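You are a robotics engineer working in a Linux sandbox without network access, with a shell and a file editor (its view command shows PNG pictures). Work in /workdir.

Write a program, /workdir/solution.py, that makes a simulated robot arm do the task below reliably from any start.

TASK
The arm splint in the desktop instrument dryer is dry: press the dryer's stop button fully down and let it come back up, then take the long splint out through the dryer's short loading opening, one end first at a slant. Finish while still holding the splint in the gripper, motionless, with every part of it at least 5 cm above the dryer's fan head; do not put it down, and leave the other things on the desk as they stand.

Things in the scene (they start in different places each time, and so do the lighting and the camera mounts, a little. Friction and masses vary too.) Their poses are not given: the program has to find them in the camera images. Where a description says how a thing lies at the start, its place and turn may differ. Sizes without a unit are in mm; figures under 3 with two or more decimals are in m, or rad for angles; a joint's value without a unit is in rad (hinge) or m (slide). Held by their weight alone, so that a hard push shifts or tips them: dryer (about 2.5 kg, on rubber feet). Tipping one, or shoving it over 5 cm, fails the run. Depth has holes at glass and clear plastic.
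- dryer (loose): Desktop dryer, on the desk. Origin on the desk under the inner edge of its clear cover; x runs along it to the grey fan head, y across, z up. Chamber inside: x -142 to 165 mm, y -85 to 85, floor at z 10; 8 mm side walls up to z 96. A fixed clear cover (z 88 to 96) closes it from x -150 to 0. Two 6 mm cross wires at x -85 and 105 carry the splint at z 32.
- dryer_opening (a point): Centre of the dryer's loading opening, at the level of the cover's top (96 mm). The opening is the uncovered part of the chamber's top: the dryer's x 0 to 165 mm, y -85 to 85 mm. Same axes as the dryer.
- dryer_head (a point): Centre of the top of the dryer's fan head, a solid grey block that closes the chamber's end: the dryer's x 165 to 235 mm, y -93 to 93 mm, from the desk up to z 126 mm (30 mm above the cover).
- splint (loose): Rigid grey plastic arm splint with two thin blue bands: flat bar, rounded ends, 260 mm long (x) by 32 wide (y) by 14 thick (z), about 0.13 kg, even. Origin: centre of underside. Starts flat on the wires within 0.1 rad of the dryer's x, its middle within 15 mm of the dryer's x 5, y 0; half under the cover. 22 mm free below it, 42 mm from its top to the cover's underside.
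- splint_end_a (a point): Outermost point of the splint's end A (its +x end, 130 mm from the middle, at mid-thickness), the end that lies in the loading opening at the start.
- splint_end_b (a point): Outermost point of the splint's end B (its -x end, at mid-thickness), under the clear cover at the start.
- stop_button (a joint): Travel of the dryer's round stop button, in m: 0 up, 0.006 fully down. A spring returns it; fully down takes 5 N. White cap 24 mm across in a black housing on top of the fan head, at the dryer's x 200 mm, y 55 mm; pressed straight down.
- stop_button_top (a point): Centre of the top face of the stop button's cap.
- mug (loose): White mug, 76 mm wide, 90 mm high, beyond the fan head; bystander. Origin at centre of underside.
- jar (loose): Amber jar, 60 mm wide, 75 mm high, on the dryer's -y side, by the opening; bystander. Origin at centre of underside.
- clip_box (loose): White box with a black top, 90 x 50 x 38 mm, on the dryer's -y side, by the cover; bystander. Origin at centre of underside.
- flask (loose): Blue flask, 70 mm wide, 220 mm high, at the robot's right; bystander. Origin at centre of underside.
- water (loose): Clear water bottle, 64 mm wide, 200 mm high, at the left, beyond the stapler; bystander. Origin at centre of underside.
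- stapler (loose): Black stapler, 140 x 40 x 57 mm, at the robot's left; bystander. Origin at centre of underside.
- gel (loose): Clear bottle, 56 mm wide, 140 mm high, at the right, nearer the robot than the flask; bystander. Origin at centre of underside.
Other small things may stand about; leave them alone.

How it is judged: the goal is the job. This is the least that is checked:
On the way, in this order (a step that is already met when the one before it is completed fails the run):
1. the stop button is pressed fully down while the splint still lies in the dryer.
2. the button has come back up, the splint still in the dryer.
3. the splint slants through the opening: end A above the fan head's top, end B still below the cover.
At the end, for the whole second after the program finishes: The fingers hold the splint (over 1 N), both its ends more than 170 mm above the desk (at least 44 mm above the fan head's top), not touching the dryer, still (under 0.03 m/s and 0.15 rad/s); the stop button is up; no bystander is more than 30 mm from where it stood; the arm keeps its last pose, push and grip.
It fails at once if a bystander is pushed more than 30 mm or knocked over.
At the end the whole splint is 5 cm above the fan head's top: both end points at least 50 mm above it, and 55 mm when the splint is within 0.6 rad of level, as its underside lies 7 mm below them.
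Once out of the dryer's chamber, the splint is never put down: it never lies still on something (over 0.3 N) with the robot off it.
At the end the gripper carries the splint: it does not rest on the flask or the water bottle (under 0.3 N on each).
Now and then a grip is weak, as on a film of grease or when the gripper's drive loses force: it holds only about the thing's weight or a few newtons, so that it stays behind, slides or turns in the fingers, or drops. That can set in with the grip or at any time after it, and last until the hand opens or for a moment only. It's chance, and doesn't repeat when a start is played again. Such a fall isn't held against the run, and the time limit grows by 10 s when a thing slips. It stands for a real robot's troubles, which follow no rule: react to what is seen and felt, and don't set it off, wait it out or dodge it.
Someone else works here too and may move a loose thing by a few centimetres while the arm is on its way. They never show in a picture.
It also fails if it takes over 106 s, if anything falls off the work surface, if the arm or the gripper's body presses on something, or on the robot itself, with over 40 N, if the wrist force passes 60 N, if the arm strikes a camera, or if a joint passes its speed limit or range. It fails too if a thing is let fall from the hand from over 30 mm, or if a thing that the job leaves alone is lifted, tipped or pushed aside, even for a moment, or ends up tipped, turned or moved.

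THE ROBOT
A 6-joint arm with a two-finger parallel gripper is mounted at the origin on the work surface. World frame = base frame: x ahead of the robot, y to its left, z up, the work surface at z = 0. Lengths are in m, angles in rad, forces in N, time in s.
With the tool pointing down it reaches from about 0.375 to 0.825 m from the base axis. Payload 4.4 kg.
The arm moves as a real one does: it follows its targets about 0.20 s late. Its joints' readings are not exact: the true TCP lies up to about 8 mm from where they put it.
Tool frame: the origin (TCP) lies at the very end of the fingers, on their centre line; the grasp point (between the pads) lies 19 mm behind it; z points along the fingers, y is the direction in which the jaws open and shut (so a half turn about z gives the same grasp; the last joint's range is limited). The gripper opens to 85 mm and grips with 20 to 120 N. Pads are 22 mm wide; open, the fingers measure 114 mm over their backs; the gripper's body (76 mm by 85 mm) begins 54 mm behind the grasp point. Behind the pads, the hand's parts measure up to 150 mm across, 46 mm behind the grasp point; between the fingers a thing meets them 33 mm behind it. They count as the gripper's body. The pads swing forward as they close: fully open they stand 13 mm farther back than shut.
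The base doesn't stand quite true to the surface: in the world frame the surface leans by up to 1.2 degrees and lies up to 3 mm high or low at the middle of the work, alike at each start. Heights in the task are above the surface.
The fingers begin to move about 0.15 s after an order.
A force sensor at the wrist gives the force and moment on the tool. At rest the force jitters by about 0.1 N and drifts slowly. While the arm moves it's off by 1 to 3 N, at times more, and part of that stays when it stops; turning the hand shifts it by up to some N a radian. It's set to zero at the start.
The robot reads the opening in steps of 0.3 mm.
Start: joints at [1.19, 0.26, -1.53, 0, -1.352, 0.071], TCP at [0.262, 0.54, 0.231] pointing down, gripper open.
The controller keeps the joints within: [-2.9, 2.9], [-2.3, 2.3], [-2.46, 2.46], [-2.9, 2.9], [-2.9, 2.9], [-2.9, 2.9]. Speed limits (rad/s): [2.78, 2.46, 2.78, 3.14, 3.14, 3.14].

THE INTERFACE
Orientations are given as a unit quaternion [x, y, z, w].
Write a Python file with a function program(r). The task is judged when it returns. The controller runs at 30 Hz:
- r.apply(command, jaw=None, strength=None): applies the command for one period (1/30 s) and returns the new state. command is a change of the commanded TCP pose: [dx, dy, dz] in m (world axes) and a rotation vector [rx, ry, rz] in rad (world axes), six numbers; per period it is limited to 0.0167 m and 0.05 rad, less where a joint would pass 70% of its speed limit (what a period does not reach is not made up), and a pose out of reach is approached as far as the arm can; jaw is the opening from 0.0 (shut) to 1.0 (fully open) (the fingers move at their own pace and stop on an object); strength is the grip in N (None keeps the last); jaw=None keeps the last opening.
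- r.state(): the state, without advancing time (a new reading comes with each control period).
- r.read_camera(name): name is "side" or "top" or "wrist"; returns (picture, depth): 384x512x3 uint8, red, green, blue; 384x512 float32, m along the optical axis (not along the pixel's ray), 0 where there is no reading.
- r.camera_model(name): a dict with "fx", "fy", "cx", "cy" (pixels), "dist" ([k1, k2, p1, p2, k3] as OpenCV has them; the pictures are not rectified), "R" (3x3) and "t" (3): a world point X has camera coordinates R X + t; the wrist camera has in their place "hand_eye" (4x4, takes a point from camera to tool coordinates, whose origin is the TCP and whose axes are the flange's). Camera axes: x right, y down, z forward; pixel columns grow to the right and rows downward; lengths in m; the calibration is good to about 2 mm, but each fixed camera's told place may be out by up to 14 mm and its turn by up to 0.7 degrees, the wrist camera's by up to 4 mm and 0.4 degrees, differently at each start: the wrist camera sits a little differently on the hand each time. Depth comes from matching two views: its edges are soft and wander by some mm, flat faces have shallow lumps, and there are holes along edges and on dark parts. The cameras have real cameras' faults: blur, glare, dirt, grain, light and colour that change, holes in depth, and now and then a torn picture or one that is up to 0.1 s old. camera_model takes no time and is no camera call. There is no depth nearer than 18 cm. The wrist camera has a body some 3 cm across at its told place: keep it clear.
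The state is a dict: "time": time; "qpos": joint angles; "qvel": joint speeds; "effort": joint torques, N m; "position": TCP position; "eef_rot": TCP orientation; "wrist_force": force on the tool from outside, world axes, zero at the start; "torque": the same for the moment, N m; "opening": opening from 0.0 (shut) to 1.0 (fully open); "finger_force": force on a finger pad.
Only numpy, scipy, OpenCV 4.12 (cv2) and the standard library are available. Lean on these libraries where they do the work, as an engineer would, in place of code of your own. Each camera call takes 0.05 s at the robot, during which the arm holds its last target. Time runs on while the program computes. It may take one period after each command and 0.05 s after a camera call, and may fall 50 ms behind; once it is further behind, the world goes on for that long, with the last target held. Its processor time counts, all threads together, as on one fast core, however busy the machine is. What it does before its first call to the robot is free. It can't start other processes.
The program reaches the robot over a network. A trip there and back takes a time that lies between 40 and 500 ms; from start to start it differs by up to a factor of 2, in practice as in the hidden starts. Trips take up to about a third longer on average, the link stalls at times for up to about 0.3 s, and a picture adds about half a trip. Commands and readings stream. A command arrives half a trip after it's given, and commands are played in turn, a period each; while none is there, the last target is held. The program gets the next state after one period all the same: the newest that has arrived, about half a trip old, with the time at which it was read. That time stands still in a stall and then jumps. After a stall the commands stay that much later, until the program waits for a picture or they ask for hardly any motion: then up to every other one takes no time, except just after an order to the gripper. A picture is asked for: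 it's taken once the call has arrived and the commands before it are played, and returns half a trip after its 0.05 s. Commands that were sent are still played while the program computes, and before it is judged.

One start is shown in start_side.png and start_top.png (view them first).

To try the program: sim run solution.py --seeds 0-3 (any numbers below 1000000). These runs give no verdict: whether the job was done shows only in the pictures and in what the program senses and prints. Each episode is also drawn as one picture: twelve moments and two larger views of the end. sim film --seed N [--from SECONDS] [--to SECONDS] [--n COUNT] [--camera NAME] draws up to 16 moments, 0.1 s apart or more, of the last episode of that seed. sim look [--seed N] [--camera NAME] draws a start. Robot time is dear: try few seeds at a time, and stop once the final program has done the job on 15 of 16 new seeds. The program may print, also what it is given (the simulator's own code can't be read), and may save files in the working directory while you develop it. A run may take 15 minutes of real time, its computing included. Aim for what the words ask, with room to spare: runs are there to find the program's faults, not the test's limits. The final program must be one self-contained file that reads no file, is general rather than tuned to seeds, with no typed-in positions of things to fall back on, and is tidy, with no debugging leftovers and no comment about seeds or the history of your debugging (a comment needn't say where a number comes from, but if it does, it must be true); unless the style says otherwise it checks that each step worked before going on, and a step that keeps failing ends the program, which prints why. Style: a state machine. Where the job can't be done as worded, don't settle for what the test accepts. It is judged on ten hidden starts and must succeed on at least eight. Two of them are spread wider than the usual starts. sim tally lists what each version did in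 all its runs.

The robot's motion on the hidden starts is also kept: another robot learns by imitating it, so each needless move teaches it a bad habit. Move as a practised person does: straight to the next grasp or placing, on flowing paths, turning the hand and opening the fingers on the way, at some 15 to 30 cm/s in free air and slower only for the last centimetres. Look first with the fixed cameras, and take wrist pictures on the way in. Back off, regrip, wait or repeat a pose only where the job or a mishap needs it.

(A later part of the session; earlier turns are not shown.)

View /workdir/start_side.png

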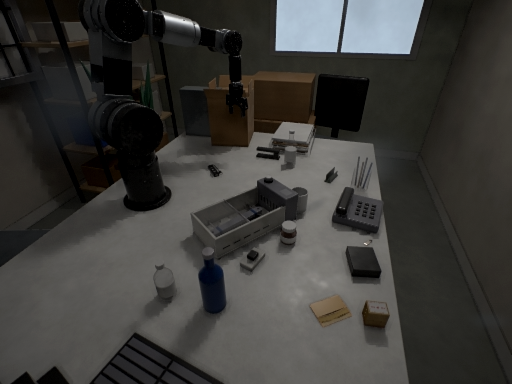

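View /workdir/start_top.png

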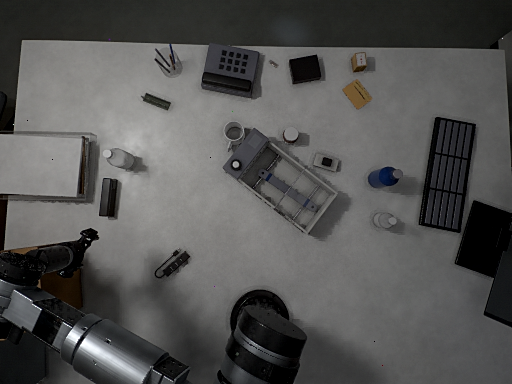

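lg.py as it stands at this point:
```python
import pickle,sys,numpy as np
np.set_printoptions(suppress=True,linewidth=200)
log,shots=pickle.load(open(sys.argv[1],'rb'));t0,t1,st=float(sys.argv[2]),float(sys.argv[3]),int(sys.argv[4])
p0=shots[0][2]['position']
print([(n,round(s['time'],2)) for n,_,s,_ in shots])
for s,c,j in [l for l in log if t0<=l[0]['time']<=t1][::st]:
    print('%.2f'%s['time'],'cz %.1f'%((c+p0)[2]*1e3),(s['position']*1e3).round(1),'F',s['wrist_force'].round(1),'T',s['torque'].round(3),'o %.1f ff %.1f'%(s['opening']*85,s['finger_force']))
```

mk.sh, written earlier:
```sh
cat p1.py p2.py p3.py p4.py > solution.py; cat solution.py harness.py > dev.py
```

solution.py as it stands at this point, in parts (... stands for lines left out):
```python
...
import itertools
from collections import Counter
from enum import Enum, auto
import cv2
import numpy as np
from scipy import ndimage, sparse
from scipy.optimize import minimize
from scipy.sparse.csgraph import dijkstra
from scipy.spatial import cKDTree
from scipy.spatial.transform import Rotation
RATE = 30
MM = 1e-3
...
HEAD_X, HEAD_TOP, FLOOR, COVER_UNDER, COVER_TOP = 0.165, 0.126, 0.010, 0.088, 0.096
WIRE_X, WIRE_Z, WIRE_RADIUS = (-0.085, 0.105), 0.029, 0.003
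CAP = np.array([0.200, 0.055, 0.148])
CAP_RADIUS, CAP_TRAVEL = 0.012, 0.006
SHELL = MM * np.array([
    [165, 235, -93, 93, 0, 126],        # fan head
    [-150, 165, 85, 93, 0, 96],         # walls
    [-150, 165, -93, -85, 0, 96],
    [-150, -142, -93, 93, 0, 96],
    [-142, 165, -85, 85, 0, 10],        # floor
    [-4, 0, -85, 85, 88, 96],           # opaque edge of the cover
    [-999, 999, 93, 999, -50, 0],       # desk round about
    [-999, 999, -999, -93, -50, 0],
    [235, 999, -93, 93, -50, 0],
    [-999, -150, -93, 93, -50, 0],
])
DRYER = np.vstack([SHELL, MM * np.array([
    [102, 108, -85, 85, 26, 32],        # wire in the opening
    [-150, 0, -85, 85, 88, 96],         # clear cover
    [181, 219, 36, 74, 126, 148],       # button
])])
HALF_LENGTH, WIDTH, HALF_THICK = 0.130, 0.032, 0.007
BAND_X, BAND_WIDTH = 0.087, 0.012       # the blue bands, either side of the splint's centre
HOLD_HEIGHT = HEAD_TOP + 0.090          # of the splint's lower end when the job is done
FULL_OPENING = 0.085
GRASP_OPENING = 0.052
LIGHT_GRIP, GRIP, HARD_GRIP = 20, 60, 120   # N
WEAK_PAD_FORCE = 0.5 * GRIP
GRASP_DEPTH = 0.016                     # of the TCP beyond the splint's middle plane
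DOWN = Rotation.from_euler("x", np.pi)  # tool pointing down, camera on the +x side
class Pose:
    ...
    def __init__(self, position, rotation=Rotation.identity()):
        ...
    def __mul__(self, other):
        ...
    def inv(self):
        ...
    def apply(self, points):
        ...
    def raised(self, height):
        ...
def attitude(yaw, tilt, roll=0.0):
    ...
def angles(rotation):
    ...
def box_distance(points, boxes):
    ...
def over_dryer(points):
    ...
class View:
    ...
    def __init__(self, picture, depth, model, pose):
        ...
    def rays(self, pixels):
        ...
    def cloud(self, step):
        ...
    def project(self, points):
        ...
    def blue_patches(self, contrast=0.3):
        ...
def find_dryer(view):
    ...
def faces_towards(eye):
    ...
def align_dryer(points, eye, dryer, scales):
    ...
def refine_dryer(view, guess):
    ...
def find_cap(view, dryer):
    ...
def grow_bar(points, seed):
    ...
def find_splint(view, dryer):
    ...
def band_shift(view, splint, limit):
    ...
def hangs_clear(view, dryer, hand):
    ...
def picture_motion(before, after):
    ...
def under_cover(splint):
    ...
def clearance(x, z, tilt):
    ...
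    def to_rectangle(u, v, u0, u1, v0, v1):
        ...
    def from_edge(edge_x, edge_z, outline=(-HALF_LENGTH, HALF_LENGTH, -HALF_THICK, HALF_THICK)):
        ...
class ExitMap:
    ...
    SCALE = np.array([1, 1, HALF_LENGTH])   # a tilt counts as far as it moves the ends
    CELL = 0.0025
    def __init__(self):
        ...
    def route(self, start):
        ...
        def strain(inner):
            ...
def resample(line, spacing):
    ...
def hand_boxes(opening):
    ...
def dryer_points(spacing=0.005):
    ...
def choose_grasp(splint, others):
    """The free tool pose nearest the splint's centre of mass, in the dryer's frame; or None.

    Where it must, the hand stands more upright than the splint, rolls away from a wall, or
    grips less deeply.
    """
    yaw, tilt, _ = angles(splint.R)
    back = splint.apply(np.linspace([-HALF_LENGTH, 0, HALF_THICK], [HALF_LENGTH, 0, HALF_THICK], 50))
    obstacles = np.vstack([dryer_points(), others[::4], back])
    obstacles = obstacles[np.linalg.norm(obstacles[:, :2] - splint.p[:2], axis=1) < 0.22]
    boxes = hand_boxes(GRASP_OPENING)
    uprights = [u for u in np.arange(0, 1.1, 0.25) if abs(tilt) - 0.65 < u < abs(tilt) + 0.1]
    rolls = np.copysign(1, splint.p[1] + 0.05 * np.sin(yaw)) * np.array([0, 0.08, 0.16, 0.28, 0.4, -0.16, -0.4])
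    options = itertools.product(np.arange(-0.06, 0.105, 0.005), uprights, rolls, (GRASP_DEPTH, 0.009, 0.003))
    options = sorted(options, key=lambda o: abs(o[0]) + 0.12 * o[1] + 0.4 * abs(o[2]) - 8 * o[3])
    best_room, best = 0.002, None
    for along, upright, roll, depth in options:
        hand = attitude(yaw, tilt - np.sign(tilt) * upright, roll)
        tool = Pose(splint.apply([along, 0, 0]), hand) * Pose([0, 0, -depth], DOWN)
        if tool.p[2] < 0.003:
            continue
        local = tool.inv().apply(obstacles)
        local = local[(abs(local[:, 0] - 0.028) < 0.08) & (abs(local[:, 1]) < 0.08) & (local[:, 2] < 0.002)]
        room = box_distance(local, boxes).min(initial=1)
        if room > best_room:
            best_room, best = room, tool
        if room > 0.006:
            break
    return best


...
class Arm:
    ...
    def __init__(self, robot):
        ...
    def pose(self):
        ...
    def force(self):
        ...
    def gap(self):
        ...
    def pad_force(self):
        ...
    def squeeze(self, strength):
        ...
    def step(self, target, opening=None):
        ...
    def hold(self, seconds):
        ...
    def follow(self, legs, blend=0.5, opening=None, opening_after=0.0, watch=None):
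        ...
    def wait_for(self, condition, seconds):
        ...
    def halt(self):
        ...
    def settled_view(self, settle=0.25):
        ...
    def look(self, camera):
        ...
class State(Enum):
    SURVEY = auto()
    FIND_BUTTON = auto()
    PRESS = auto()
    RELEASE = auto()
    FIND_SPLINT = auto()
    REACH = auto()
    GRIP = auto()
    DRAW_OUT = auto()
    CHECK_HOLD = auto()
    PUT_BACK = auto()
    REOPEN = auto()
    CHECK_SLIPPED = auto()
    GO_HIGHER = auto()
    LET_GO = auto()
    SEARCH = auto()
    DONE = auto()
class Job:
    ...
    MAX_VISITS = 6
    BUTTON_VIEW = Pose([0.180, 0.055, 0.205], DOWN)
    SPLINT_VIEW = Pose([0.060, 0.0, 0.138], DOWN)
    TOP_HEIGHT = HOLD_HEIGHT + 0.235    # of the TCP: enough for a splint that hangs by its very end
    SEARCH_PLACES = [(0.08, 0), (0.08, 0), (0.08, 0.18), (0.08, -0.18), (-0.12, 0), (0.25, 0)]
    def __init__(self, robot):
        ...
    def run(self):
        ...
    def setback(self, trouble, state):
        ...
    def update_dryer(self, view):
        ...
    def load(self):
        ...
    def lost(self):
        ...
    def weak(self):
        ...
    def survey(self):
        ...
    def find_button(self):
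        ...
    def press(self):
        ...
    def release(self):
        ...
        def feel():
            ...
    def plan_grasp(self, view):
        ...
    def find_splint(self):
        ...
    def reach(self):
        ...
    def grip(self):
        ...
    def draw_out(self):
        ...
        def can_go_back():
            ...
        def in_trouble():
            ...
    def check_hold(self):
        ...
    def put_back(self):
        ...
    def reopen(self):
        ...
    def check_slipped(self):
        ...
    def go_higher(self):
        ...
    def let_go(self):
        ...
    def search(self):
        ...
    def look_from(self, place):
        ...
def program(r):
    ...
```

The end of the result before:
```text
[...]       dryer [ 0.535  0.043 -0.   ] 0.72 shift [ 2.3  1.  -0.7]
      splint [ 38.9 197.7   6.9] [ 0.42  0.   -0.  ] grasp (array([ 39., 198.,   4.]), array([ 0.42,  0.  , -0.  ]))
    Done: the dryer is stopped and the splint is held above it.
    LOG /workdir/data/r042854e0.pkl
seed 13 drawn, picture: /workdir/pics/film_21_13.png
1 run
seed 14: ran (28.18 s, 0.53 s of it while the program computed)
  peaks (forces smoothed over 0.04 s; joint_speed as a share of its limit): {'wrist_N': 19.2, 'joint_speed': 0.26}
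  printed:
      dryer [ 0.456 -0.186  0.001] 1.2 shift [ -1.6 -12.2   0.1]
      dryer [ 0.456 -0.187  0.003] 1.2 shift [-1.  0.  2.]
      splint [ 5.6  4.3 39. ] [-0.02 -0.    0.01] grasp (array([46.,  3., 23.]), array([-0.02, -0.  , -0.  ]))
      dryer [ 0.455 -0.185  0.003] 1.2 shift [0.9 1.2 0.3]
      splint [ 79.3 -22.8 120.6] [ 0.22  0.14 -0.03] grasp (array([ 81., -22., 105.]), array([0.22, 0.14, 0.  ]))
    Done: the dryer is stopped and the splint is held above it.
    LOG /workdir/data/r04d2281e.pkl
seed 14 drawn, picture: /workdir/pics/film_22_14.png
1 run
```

```bash
cd /workdir; cat > pk.py <<'E'
import pickle,sys,numpy as np
for f in sys.argv[1:]:
    log,sh=pickle.load(open(f,'rb'));F=np.array([np.linalg.norm(l[0]['wrist_force']) for l in log]);seg=[]
    from scipy import ndimage as N
    L,n=N.label(F>4)
    print(f,[(round(log[np.flatnonzero(L==i)[0]][0]['time'],1),int(F[L==i].max()),int(log[np.flatnonzero(L==i)[0]][0]['position'][2]*1e3)) for i in range(1,n+1)])
E
python3 pk.py data/r*.pkl; python3 lg.py data/r042854e0.pkl 28 32 3 | cut -c1-130
```

View /workdir/pics/film_21_13.png

```text
data/r02c1eb18.pkl [(5.8, 20, 141), (11.4, 16, 23), (20.2, 14, 18), (21.1, 8, 19)]
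data/r03e8aaff.pkl [(6.6, 15, 144), (11.2, 18, 25)]
data/r041d80fd.pkl [(7.2, 21, 145), (12.9, 21, 28), (20.5, 25, 33)]
data/r042854e0.pkl [(6.7, 17, 143), (11.9, 18, 23), (30.6, 44, 2)]
data/r045cc89b.pkl [(6.9, 10, 146), (12.3, 18, 23)]
data/r04842ff5.pkl [(6.2, 16, 143), (11.0, 19, 26)]
data/r04926b6d.pkl [(6.5, 16, 144), (12.2, 28, 26)]
data/r04acfc85.pkl [(9.6, 47, 145), (18.4, 16, 26)]
data/r04d21b08.pkl [(7.7, 36, 142), (14.6, 20, 24)]
data/r04d2281e.pkl [(7.0, 15, 144), (12.2, 19, 25), (24.7, 9, 108)]
data/r04ea70dd.pkl [(5.9, 13, 143), (11.7, 15, 20), (13.8, 4, 115), (20.2, 14, 21)]
data/r05159c2e.pkl [(6.1, 15, 143), (11.2, 12, 24)]
data/r05d9a05b.pkl [(6.5, 12, 144), (11.7, 15, 22)]
data/r06e9da10.pkl [(6.8, 14, 145), (11.6, 15, 27), (23.2, 10, 22), (23.9, 25, 21), (25.2, 12, 21), (27.3, 11, 20)]
data/r072024f7.pkl [(7.1, 18, 145), (12.4, 15, 25)]
[('top', 0.44), ('wrist', 4.15), ('wrist', 9.71), ('wrist', 24.68), ('wrist', 27.56), ('wrist', 33.06)]
28.01 cz 225.9 [429.9 217.3 268.3] F [0.5 0.2 0.5] T [-0.001  0.001  0.01 ] o 51.9 ff 0.0
28.17 cz 207.9 [429.9 217.3 268.4] F [0.6 0.4 0.5] T [0.002 0.012 0.007] o 51.9 ff 0.0
28.25 cz 189.9 [429.7 217.2 268.1] F [0.7 0.2 0.4] T [-0.009 -0.004  0.021] o 51.9 ff 0.0
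28.38 cz 171.9 [428.8 216.6 265.3] F [-0.1 -0.2 -0. ] T [0.    0.013 0.007] o 51.9 ff 0.0
28.47 cz 153.9 [429.7 217.2 261.1] F [0.3 0.5 0.8] T [-0.003  0.015  0.003] o 51.9 ff 0.0
28.55 cz 136.1 [430.7 217.8 252.8] F [0.5 1.1 1.8] T [-0.003  0.01  -0.007] o 51.9 ff 0.0
28.65 cz 118.8 [430.8 217.9 236.8] F [1.5 0.  0.6] T [-0.001  0.007  0.005] o 51.9 ff 0.0
28.75 cz 102.4 [430.1 217.5 217.9] F [ 0.2 -0.4 -0.8] T [-0.01   0.02   0.011] o 51.9 ff 0.0
28.85 cz 86.3 [429.9 217.5 199.4] F [-0.3  0.1  0.9] T [-0.003 -0.008  0.006] o 51.9 ff 0.0
28.98 cz 70.3 [430.3 217.8 177.1] F [-0.   0.5 -0.2] T [-0.004  0.004  0.004] o 51.9 ff 0.0
29.06 cz 54.4 [430.5 218.  162.3] F [-0.2  0.2  0.6] T [ 0.009  0.004 -0.003] o 51.9 ff 0.0
29.17 cz 39.7 [430.8 218.2 143. ] F [ 0.7  0.4 -0.3] T [-0.004  0.003  0.006] o 51.9 ff 0.0
29.24 cz 27.9 [430.8 218.3 129.9] F [ 0.5  0.2 -0. ] T [-0.005  0.002  0.015] o 51.9 ff 0.0
29.33 cz 18.9 [430.8 218.4 114.2] F [ 0.5 -0.5 -0.9] T [-0.007 -0.009  0.013] o 51.9 ff 0.0
29.43 cz 11.1 [430.8 218.5  97.7] F [ 0.2 -0.3 -0.3] T [ 0.009  0.009 -0.004] o 51.9 ff 0.0
29.57 cz 5.0 [430.9 218.6  76.3] F [ 0.3 -0.6  0.6] T [-0.012  0.004  0.002] o 51.9 ff 0.0
29.67 cz 2.1 [430.8 218.7  60.5] F [ 0.1  0.2 -0.4] T [0.009 0.003 0.02 ] o 51.9 ff 0.0
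29.74 cz 1.5 [430.6 218.6  49. ] F [0.6 0.6 1.4] T [-0.005  0.013  0.002] o 51.9 ff 0.0
29.83 cz 1.5 [430.2 218.5  36.3] F [ 0.3 -0.1 -0.1] T [0.008 0.006 0.009] o 51.9 ff 0.0
29.96 cz 1.5 [430.8 218.6  22.9] F [0.4 0.2 0.6] T [0.016 0.009 0.007] o 51.9 ff 0.0
30.08 cz 1.5 [432.3 218.1  13.5] F [ 0.   0.2 -0.7] T [ 0.015 -0.003 -0.005] o 51.9 ff 0.0
30.18 cz 1.5 [433.  217.8   8.5] F [ 0.6  0.1 -0.1] T [0.014 0.    0.01 ] o 51.9 ff 0.0
30.27 cz 1.5 [433.2 217.5   4.8] F [ 0.5  0.1 -0. ] T [0.002 0.009 0.021] o 51.9 ff 0.0
30.37 cz 1.5 [433.3 217.4   3.1] F [ 0.5  0.  -0.1] T [-0.004  0.01  -0.002] o 51.9 ff 0.0
30.44 cz 1.5 [433.6 217.5   2.7] F [ 0.5  0.1 -0.3] T [0.002 0.    0.023] o 49.7 ff 0.0
30.57 cz 1.5 [433.9 217.6   2.8] F [ 0.1 -0.7 12. ] T [-0.228 -0.268  0.129] o 31.4 ff 10.5
30.68 cz 1.6 [434.1 217.7   2.9] F [-4.5  3.5 40.6] T [0.646 0.962 0.102] o 30.0 ff 58.4
30.77 cz 4.2 [434.1 217.7   2.9] F [-4.4  3.6 40.8] T [0.651 0.967 0.115] o 30.0 ff 58.4
30.88 cz 10.8 [434.1 217.7   2.9] F [-4.4  3.6 40.6] T [0.642 0.97  0.107] o 30.0 ff 58.4
30.98 cz 20.1 [434.1 217.7   2.9] F [-4.4  3.5 40.6] T [0.654 0.965 0.117] o 30.0 ff 58.4
31.07 cz 35.2 [434.1 217.6   2.9] F [-4.4  3.3 40.9] T [0.646 0.978 0.102] o 30.0 ff 58.4
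31.18 cz 54.8 [434.1 217.7   2.9] F [-4.5  3.4 40.9] T [0.649 0.971 0.117] o 30.0 ff 58.4
31.27 cz 74.8 [434.1 217.7   2.9] F [-4.4  3.6 40.8] T [0.649 0.968 0.103] o 30.0 ff 58.4
31.33 cz 94.8 [434.1 217.7   3. ] F [-4.2  3.5 37.1] T [0.636 0.944 0.11 ] o 30.0 ff 58.1
31.48 cz 114.8 [432.6 216.7   5.6] F [ 0.6  0.3 -2.2] T [ 0.007  0.012 -0.006] o 30.0 ff 59.5
31.56 cz 134.8 [430.4 215.2  11.4] F [ 0.6  0.  -2.5] T [0.01  0.009 0.012] o 30.0 ff 59.5
31.65 cz 154.8 [428.6 214.   22.9] F [ 0.  -0.5 -2.2] T [0.004 0.014 0.011] o 30.0 ff 59.5
31.75 cz 174.8 [427.9 213.5  40.3] F [ 0.7  0.4 -2.6] T [-0.008  0.028  0.021] o 30.0 ff 59.5
31.86 cz 194.3 [429.3 214.2  62.7] F [-1.  -1.1 -2.6] T [-0.001 -0.005  0.011] o 30.0 ff 59.5
31.97 cz 207.5 [430.5 214.8  85.3] F [ 0.3  0.4 -2.1] T [0.006 0.009 0.019] o 30.0 ff 59.5
```

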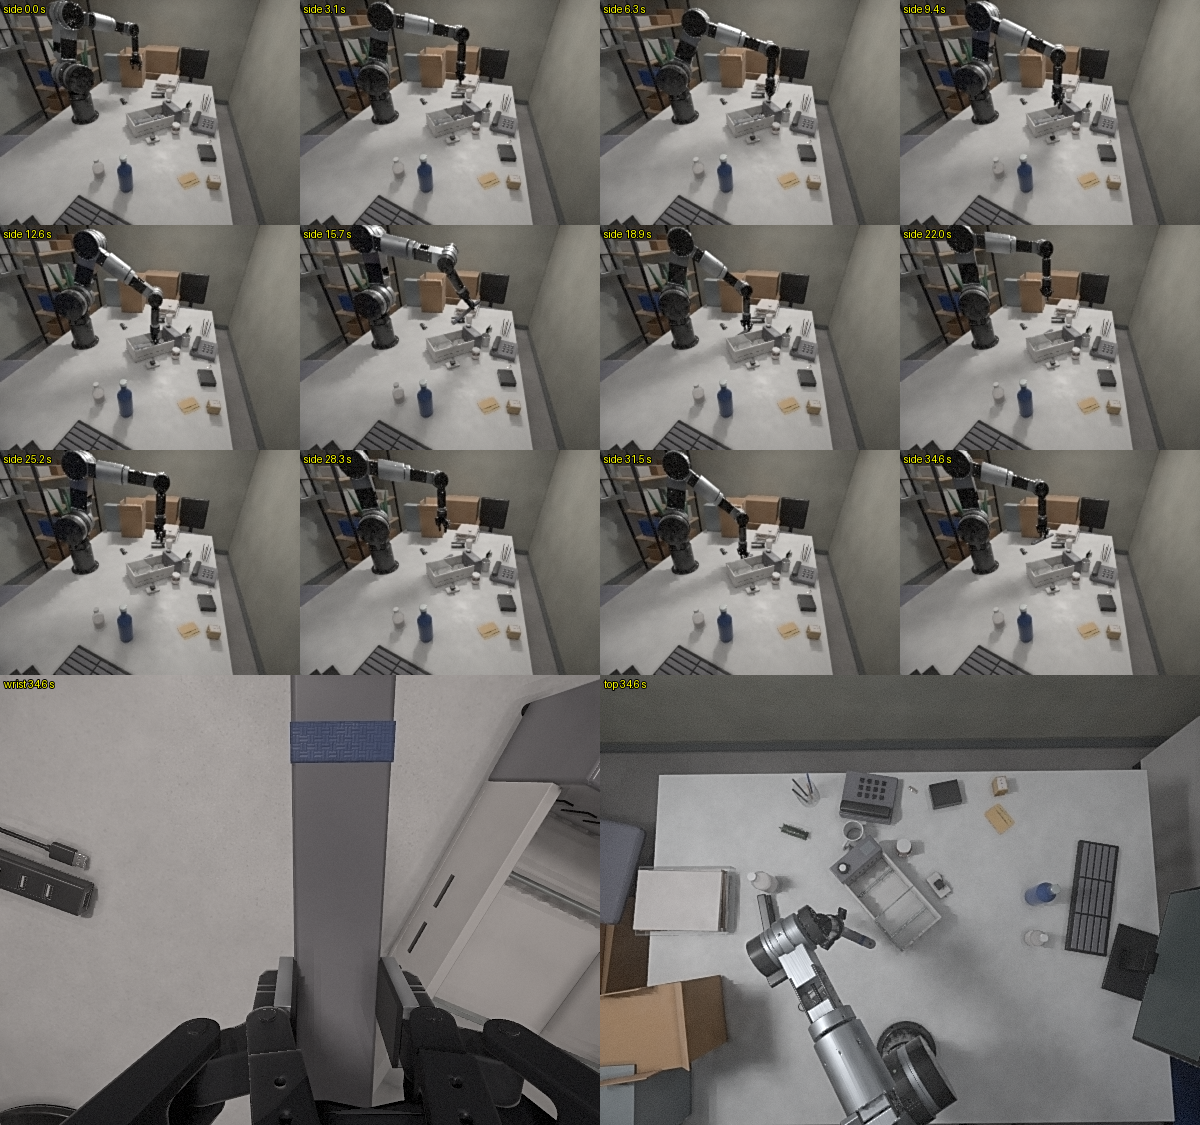

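```bash
cd /workdir; sed -i 's/(GRASP_DEPTH, 0.009, 0.003)/(GRASP_DEPTH, 0.009, 0.001)/' p2.py; sh mk.sh; python3 -m pyflakes solution.py; sim run solution.py --seeds 100-107
```

```text
seed 100: ran (17.37 s, 0.37 s of it while the program computed)
  peaks (forces smoothed over 0.04 s; joint_speed as a share of its limit): {'wrist_N': 17.01, 'joint_speed': 0.21}
  printed:
    Done: the dryer is stopped and the splint is held above it.
seed 101: ran (17.32 s, 0.38 s of it while the program computed)
  peaks (forces smoothed over 0.04 s; joint_speed as a share of its limit): {'wrist_N': 16.81, 'joint_speed': 0.21}
  printed:
    Done: the dryer is stopped and the splint is held above it.
seed 102: ran (16.76 s, 0.38 s of it while the program computed)
  peaks (forces smoothed over 0.04 s; joint_speed as a share of its limit): {'wrist_N': 12.27, 'joint_speed': 0.22}
  printed:
    Done: the dryer is stopped and the splint is held above it.
seed 103: ran (16.0 s, 0.36 s of it while the program computed)
  peaks (forces smoothed over 0.04 s; joint_speed as a share of its limit): {'wrist_N': 18.75, 'joint_speed': 0.23}
  printed:
    Done: the dryer is stopped and the splint is held above it.
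seed 104: ran (16.7 s, 0.41 s of it while the program computed)
  peaks (forces smoothed over 0.04 s; joint_speed as a share of its limit): {'wrist_N': 17.92, 'joint_speed': 0.21}
  printed:
    Done: the dryer is stopped and the splint is held above it.
seed 105: ran (16.47 s, 0.35 s of it while the program computed)
  peaks (forces smoothed over 0.04 s; joint_speed as a share of its limit): {'wrist_N': 20.72, 'joint_speed': 0.2}
  printed:
    Done: the dryer is stopped and the splint is held above it.
seed 106: ran (18.17 s, 0.38 s of it while the program computed)
  peaks (forces smoothed over 0.04 s; joint_speed as a share of its limit): {'wrist_N': 17.01, 'joint_speed': 0.23}
  printed:
    Done: the dryer is stopped and the splint is held above it.
seed 107: ran (18.36 s, 0.38 s of it while the program computed)
  peaks (forces smoothed over 0.04 s; joint_speed as a share of its limit): {'wrist_N': 17.35, 'joint_speed': 0.22}
  printed:
    Done: the dryer is stopped and the splint is held above it.
seed 100 drawn, picture: /workdir/pics/film_30_100.png
seed 101 drawn, picture: /workdir/pics/film_30_101.png
seed 102 drawn, picture: /workdir/pics/film_30_102.png
seed 103 drawn, picture: /workdir/pics/film_30_103.png
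seed 104 drawn, picture: /workdir/pics/film_30_104.png
seed 105 drawn, picture: /workdir/pics/film_30_105.png
seed 106 drawn, picture: /workdir/pics/film_30_106.png
seed 107 drawn, picture: /workdir/pics/film_30_107.png
8 run
```

```bash
cd /workdir; sim run solution.py --seeds 108-115; sim film --seed 103 --from 10.8 --to 14.5 --n 12 --camera side; python3 -c "
import cv2,glob,numpy as np
ims=[]
for s in range(100,116):
    a=cv2.imread(sorted(glob.glob(f'pics/film_*_{s}.png'))[0]);t=np.hstack([cv2.resize(a[450:675,900:],(333,250)),cv2.resize(a[675:],(666,250))]);cv2.putText(t,str(s),(5,240),0,.7,(0,255,0),2);ims.append(t)
cv2.imwrite('m.png',np.vstack([np.hstack(ims[i:i+2]) for i in range(0,16,2)]))"
```

View /workdir/m.png

```text
seed 108: ran (16.49 s, 0.39 s of it while the program computed)
  peaks (forces smoothed over 0.04 s; joint_speed as a share of its limit): {'wrist_N': 17.59, 'joint_speed': 0.21}
  printed:
    Done: the dryer is stopped and the splint is held above it.
seed 109: ran (16.87 s, 0.38 s of it while the program computed)
  peaks (forces smoothed over 0.04 s; joint_speed as a share of its limit): {'wrist_N': 20.64, 'joint_speed': 0.21}
  printed:
    Done: the dryer is stopped and the splint is held above it.
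seed 110: ran (18.57 s, 0.39 s of it while the program computed)
  peaks (forces smoothed over 0.04 s; joint_speed as a share of its limit): {'wrist_N': 17.6, 'joint_speed': 0.2}
  printed:
    Done: the dryer is stopped and the splint is held above it.
seed 111: ran (16.52 s, 0.38 s of it while the program computed)
  peaks (forces smoothed over 0.04 s; joint_speed as a share of its limit): {'wrist_N': 19.55, 'joint_speed': 0.23}
  printed:
    Done: the dryer is stopped and the splint is held above it.
seed 112: ran (16.17 s, 0.41 s of it while the program computed)
  peaks (forces smoothed over 0.04 s; joint_speed as a share of its limit): {'wrist_N': 14.71, 'joint_speed': 0.19}
  printed:
    Done: the dryer is stopped and the splint is held above it.
seed 113: ran (16.45 s, 0.42 s of it while the program computed)
  peaks (forces smoothed over 0.04 s; joint_speed as a share of its limit): {'wrist_N': 18.56, 'joint_speed': 0.26}
  printed:
    Done: the dryer is stopped and the splint is held above it.
seed 114: ran (19.75 s, 0.39 s of it while the program computed)
  peaks (forces smoothed over 0.04 s; joint_speed as a share of its limit): {'wrist_N': 16.91, 'joint_speed': 0.23}
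  printed:
    12.7 s: the grip went weak; next PUT_BACK.
    Done: the dryer is stopped and the splint is held above it.
seed 115: ran (17.87 s, 0.42 s of it while the program computed)
  peaks (forces smoothed over 0.04 s; joint_speed as a share of its limit): {'wrist_N': 22.16, 'joint_speed': 0.21}
  printed:
    Done: the dryer is stopped and the splint is held above it.
seed 108 drawn, picture: /workdir/pics/film_38_108.png
seed 109 drawn, picture: /workdir/pics/film_38_109.png
seed 110 drawn, picture: /workdir/pics/film_38_110.png
seed 111 drawn, picture: /workdir/pics/film_38_111.png
seed 112 drawn, picture: /workdir/pics/film_38_112.png
seed 113 drawn, picture: /workdir/pics/film_38_113.png
seed 114 drawn, picture: /workdir/pics/film_38_114.png
seed 115 drawn, picture: /workdir/pics/film_38_115.png
8 run
picture: /workdir/pics/part_0_103.png
```

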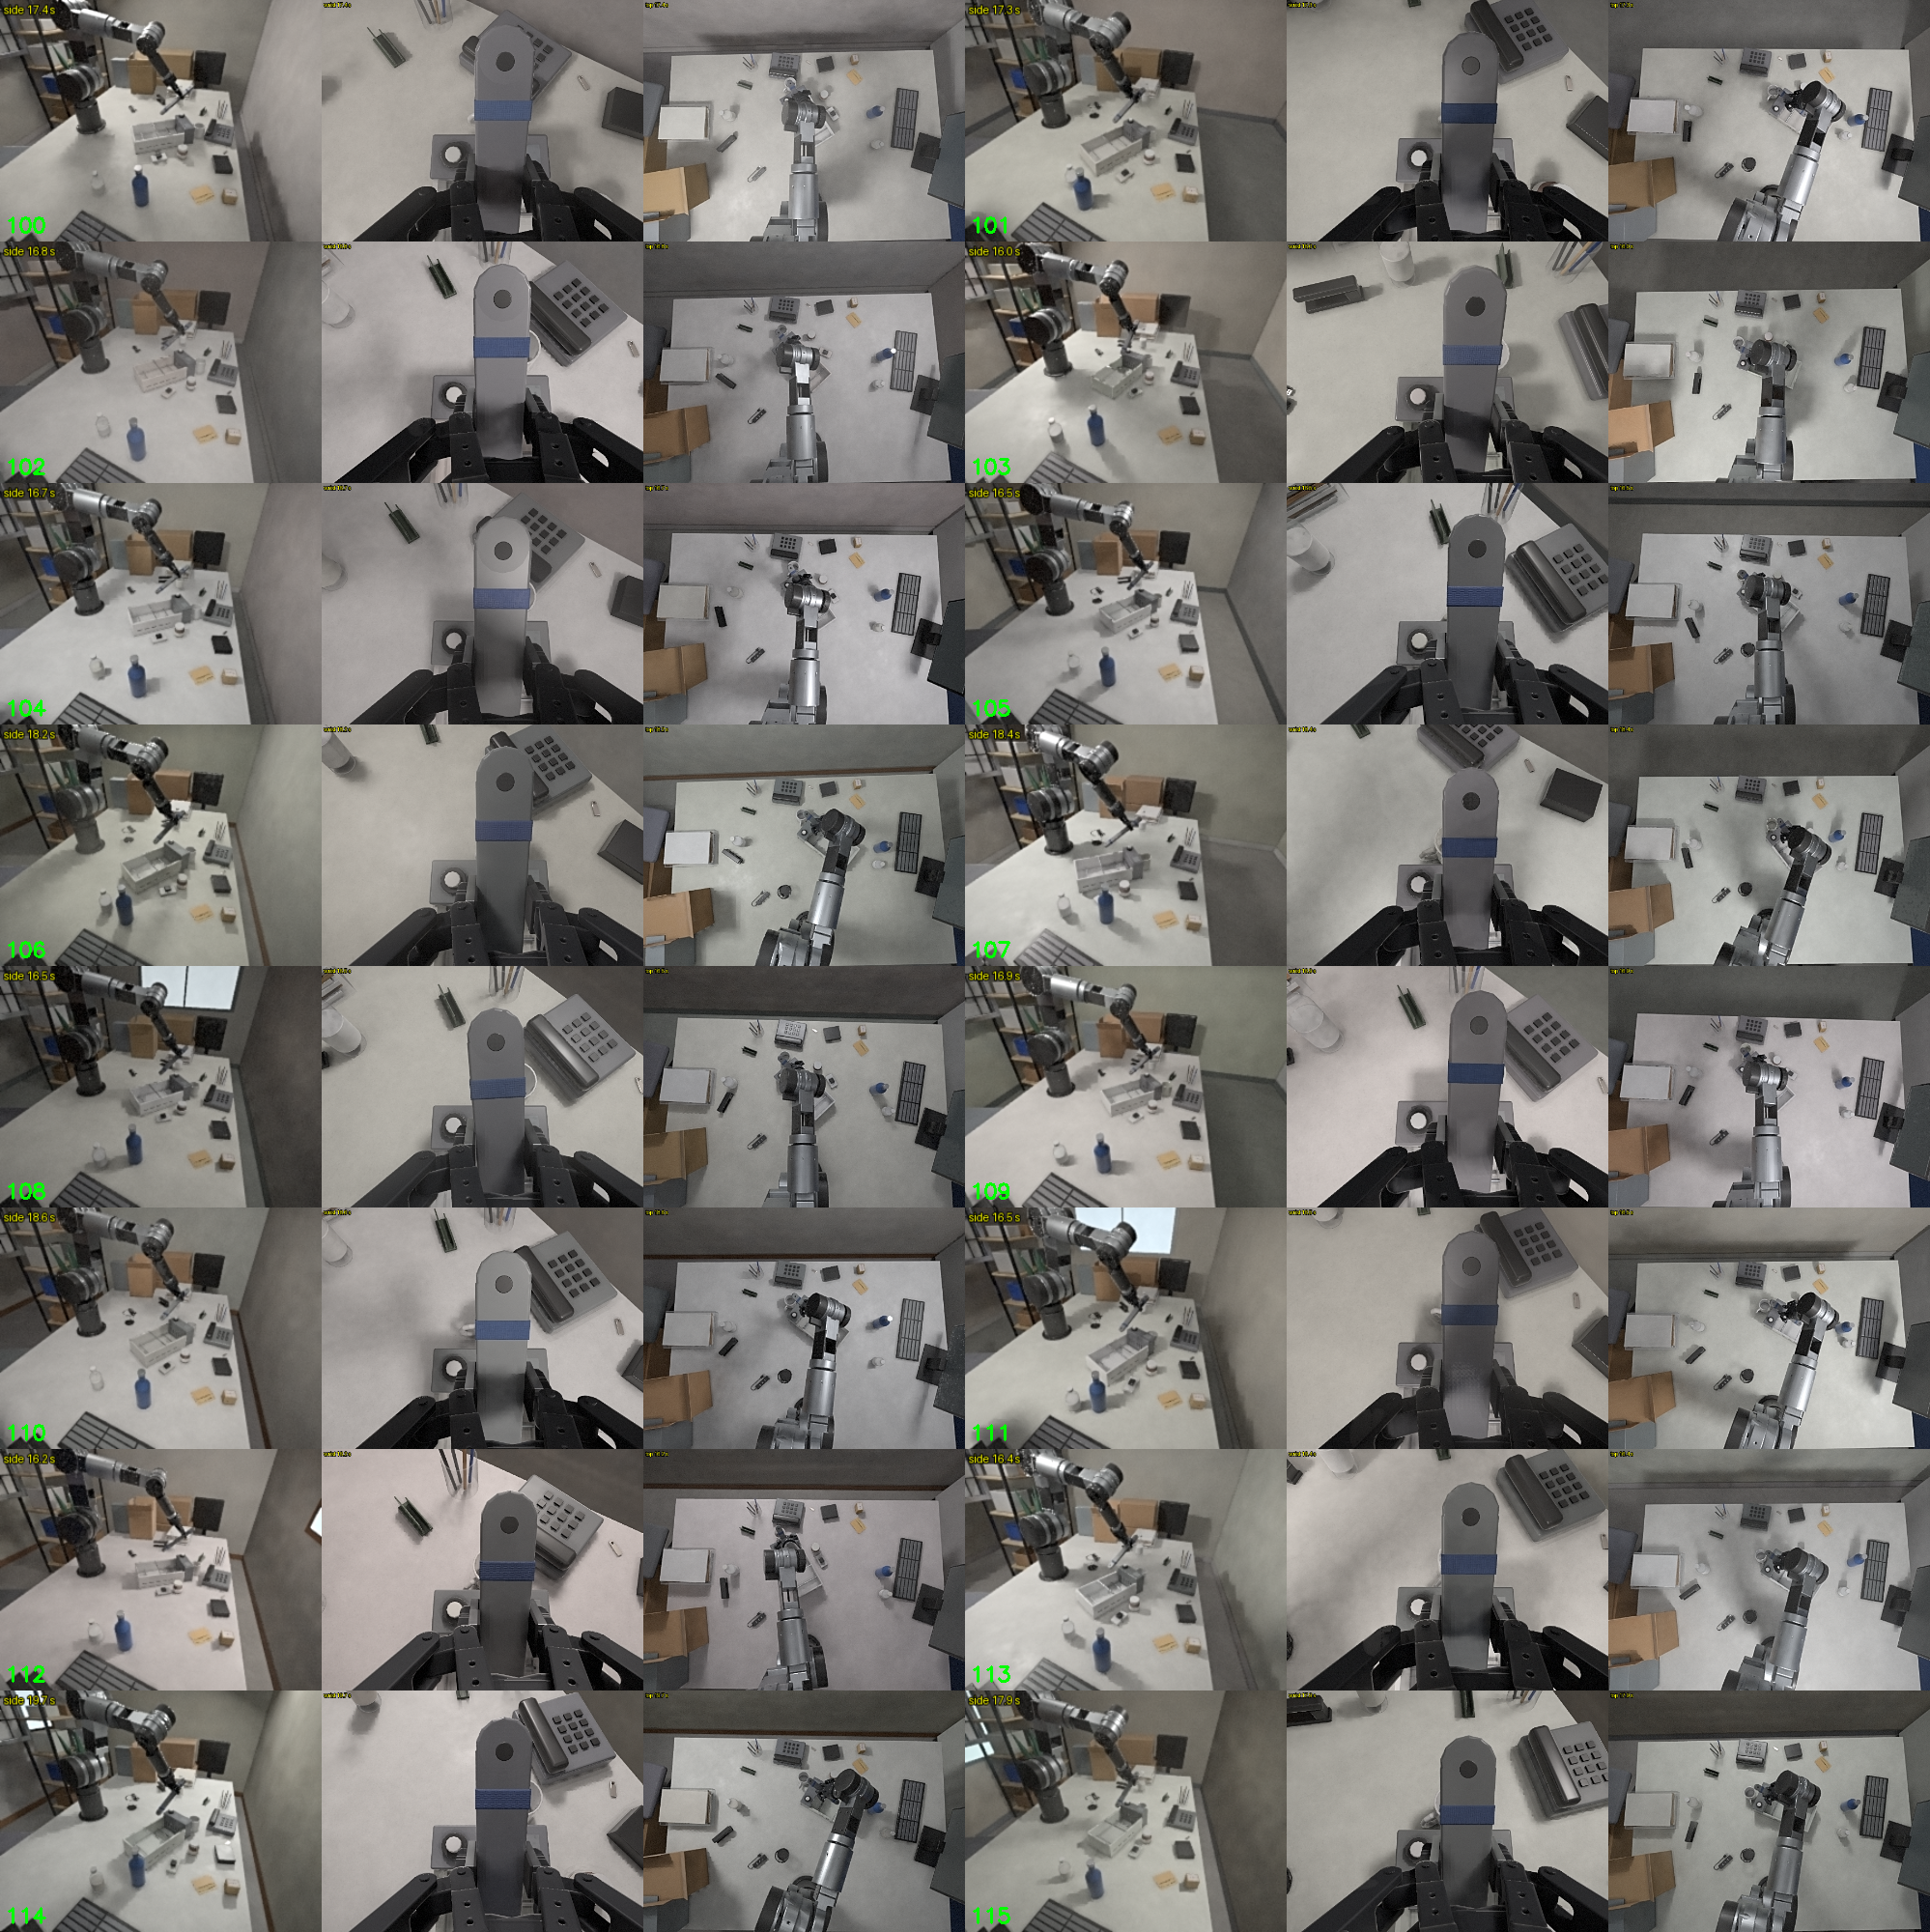

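```bash
cd /workdir; sim tally | tail -15; wc -l solution.py; grep -n -i -E "seed[s ]*[0-9]|pickle|open\(|debug" solution.py; sed -n 1,60p solution.py; mkdir -p dev && mv p[1-4]*.py t[0-9].py v[23].py vis.py g2.py grab.py coarse.py plan.py harness.py fault*.py f.py dev.py lg.py pk.py shots.py mk.sh m*.png data dev/; ls
```

```text
version 1, grab.py: 4 runs, on seeds 0-3; peak wrist force 0 N, highest fall 0 mm, largest shift of a thing to be left alone 0 mm
version 2, g2.py: 3 runs, on seeds 0-2; peak wrist force 1 N, highest fall 0 mm, largest shift of a thing to be left alone 0 mm
version 3, dev.py: 2 runs, on seeds 0-1; peak wrist force 47 N, highest fall 0 mm, largest shift of a thing to be left alone 0 mm
version 4, dev.py: 6 runs, on seeds 2-7; peak wrist force 29 N, highest fall 0 mm, largest shift of a thing to be left alone 0 mm
version 5, f.py: 1 runs, on seeds 8; peak wrist force 20 N, highest fall 15 mm, largest shift of a thing to be left alone 0 mm
version 6, f.py: 1 runs, on seeds 9; peak wrist force 20 N, highest fall 100 mm, largest shift of a thing to be left alone 0 mm
version 7, f.py: 1 runs, on seeds 10; peak wrist force 14 N, highest fall 58 mm, largest shift of a thing to be left alone 0 mm
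version 8, f.py: 2 runs, on seeds 11-12; peak wrist force 17 N, highest fall 0 mm, largest shift of a thing to be left alone 0 mm
version 9, f.py: 1 runs, on seeds 13; peak wrist force 41 N, highest fall 16 mm, largest shift of a thing to be left alone 0 mm
version 10, f.py: 1 runs, on seeds 14; peak wrist force 19 N, highest fall 6 mm, largest shift of a thing to be left alone 0 mm
version 11, solution.py as it stands: 16 runs, on seeds 100-115; peak wrist force 22 N, highest fall 0 mm, largest shift of a thing to be left alone 0 mm
880 solution.py
814:    def reopen(self):
"""Stop the instrument dryer, then draw the splint out of its opening at a slant and hold it.

A state machine (see Job). Lengths are in m. The dryer's frame is the one of the task; the
splint's frame lies at its centre, with x towards the end that leaves the dryer first.
"""
import itertools
from collections import Counter
from enum import Enum, auto

import cv2
import numpy as np
from scipy import ndimage, sparse
from scipy.optimize import minimize
from scipy.sparse.csgraph import dijkstra
from scipy.spatial import cKDTree
from scipy.spatial.transform import Rotation

RATE = 30
MM = 1e-3

# The dryer, as boxes (x0, x1, y0, y1, z0, z1).
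HEAD_X, HEAD_TOP, FLOOR, COVER_UNDER, COVER_TOP = 0.165, 0.126, 0.010, 0.088, 0.096
WIRE_X, WIRE_Z, WIRE_RADIUS = (-0.085, 0.105), 0.029, 0.003
CAP = np.array([0.200, 0.055, 0.148])
CAP_RADIUS, CAP_TRAVEL = 0.012, 0.006
SHELL = MM * np.array([
    [165, 235, -93, 93, 0, 126],        # fan head
    [-150, 165, 85, 93, 0, 96],         # walls
    [-150, 165, -93, -85, 0, 96],
    [-150, -142, -93, 93, 0, 96],
    [-142, 165, -85, 85, 0, 10],        # floor
    [-4, 0, -85, 85, 88, 96],           # opaque edge of the cover
    [-999, 999, 93, 999, -50, 0],       # desk round about
    [-999, 999, -999, -93, -50, 0],
    [235, 999, -93, 93, -50, 0],
    [-999, -150, -93, 93, -50, 0],
])
DRYER = np.vstack([SHELL, MM * np.array([
    [102, 108, -85, 85, 26, 32],        # wire in the opening
    [-150, 0, -85, 85, 88, 96],         # clear cover
    [181, 219, 36, 74, 126, 148],       # button
])])

HALF_LENGTH, WIDTH, HALF_THICK = 0.130, 0.032, 0.007
BAND_X, BAND_WIDTH = 0.087, 0.012       # the blue bands, either side of the splint's centre
HOLD_HEIGHT = HEAD_TOP + 0.090          # of the splint's lower end when the job is done

FULL_OPENING = 0.085
GRASP_OPENING = 0.052
LIGHT_GRIP, GRIP, HARD_GRIP = 20, 60, 120   # N
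WEAK_PAD_FORCE = 0.5 * GRIP
GRASP_DEPTH = 0.016                     # of the TCP beyond the splint's middle plane
DOWN = Rotation.from_euler("x", np.pi)  # tool pointing down, camera on the +x side


class Pose:
    """A rigid transform."""

    def __init__(self, position, rotation=Rotation.identity()):
        self.p, self.R = np.array(position, float), rotation
dev
pics
solution.py
start_side.png
start_top.png
```

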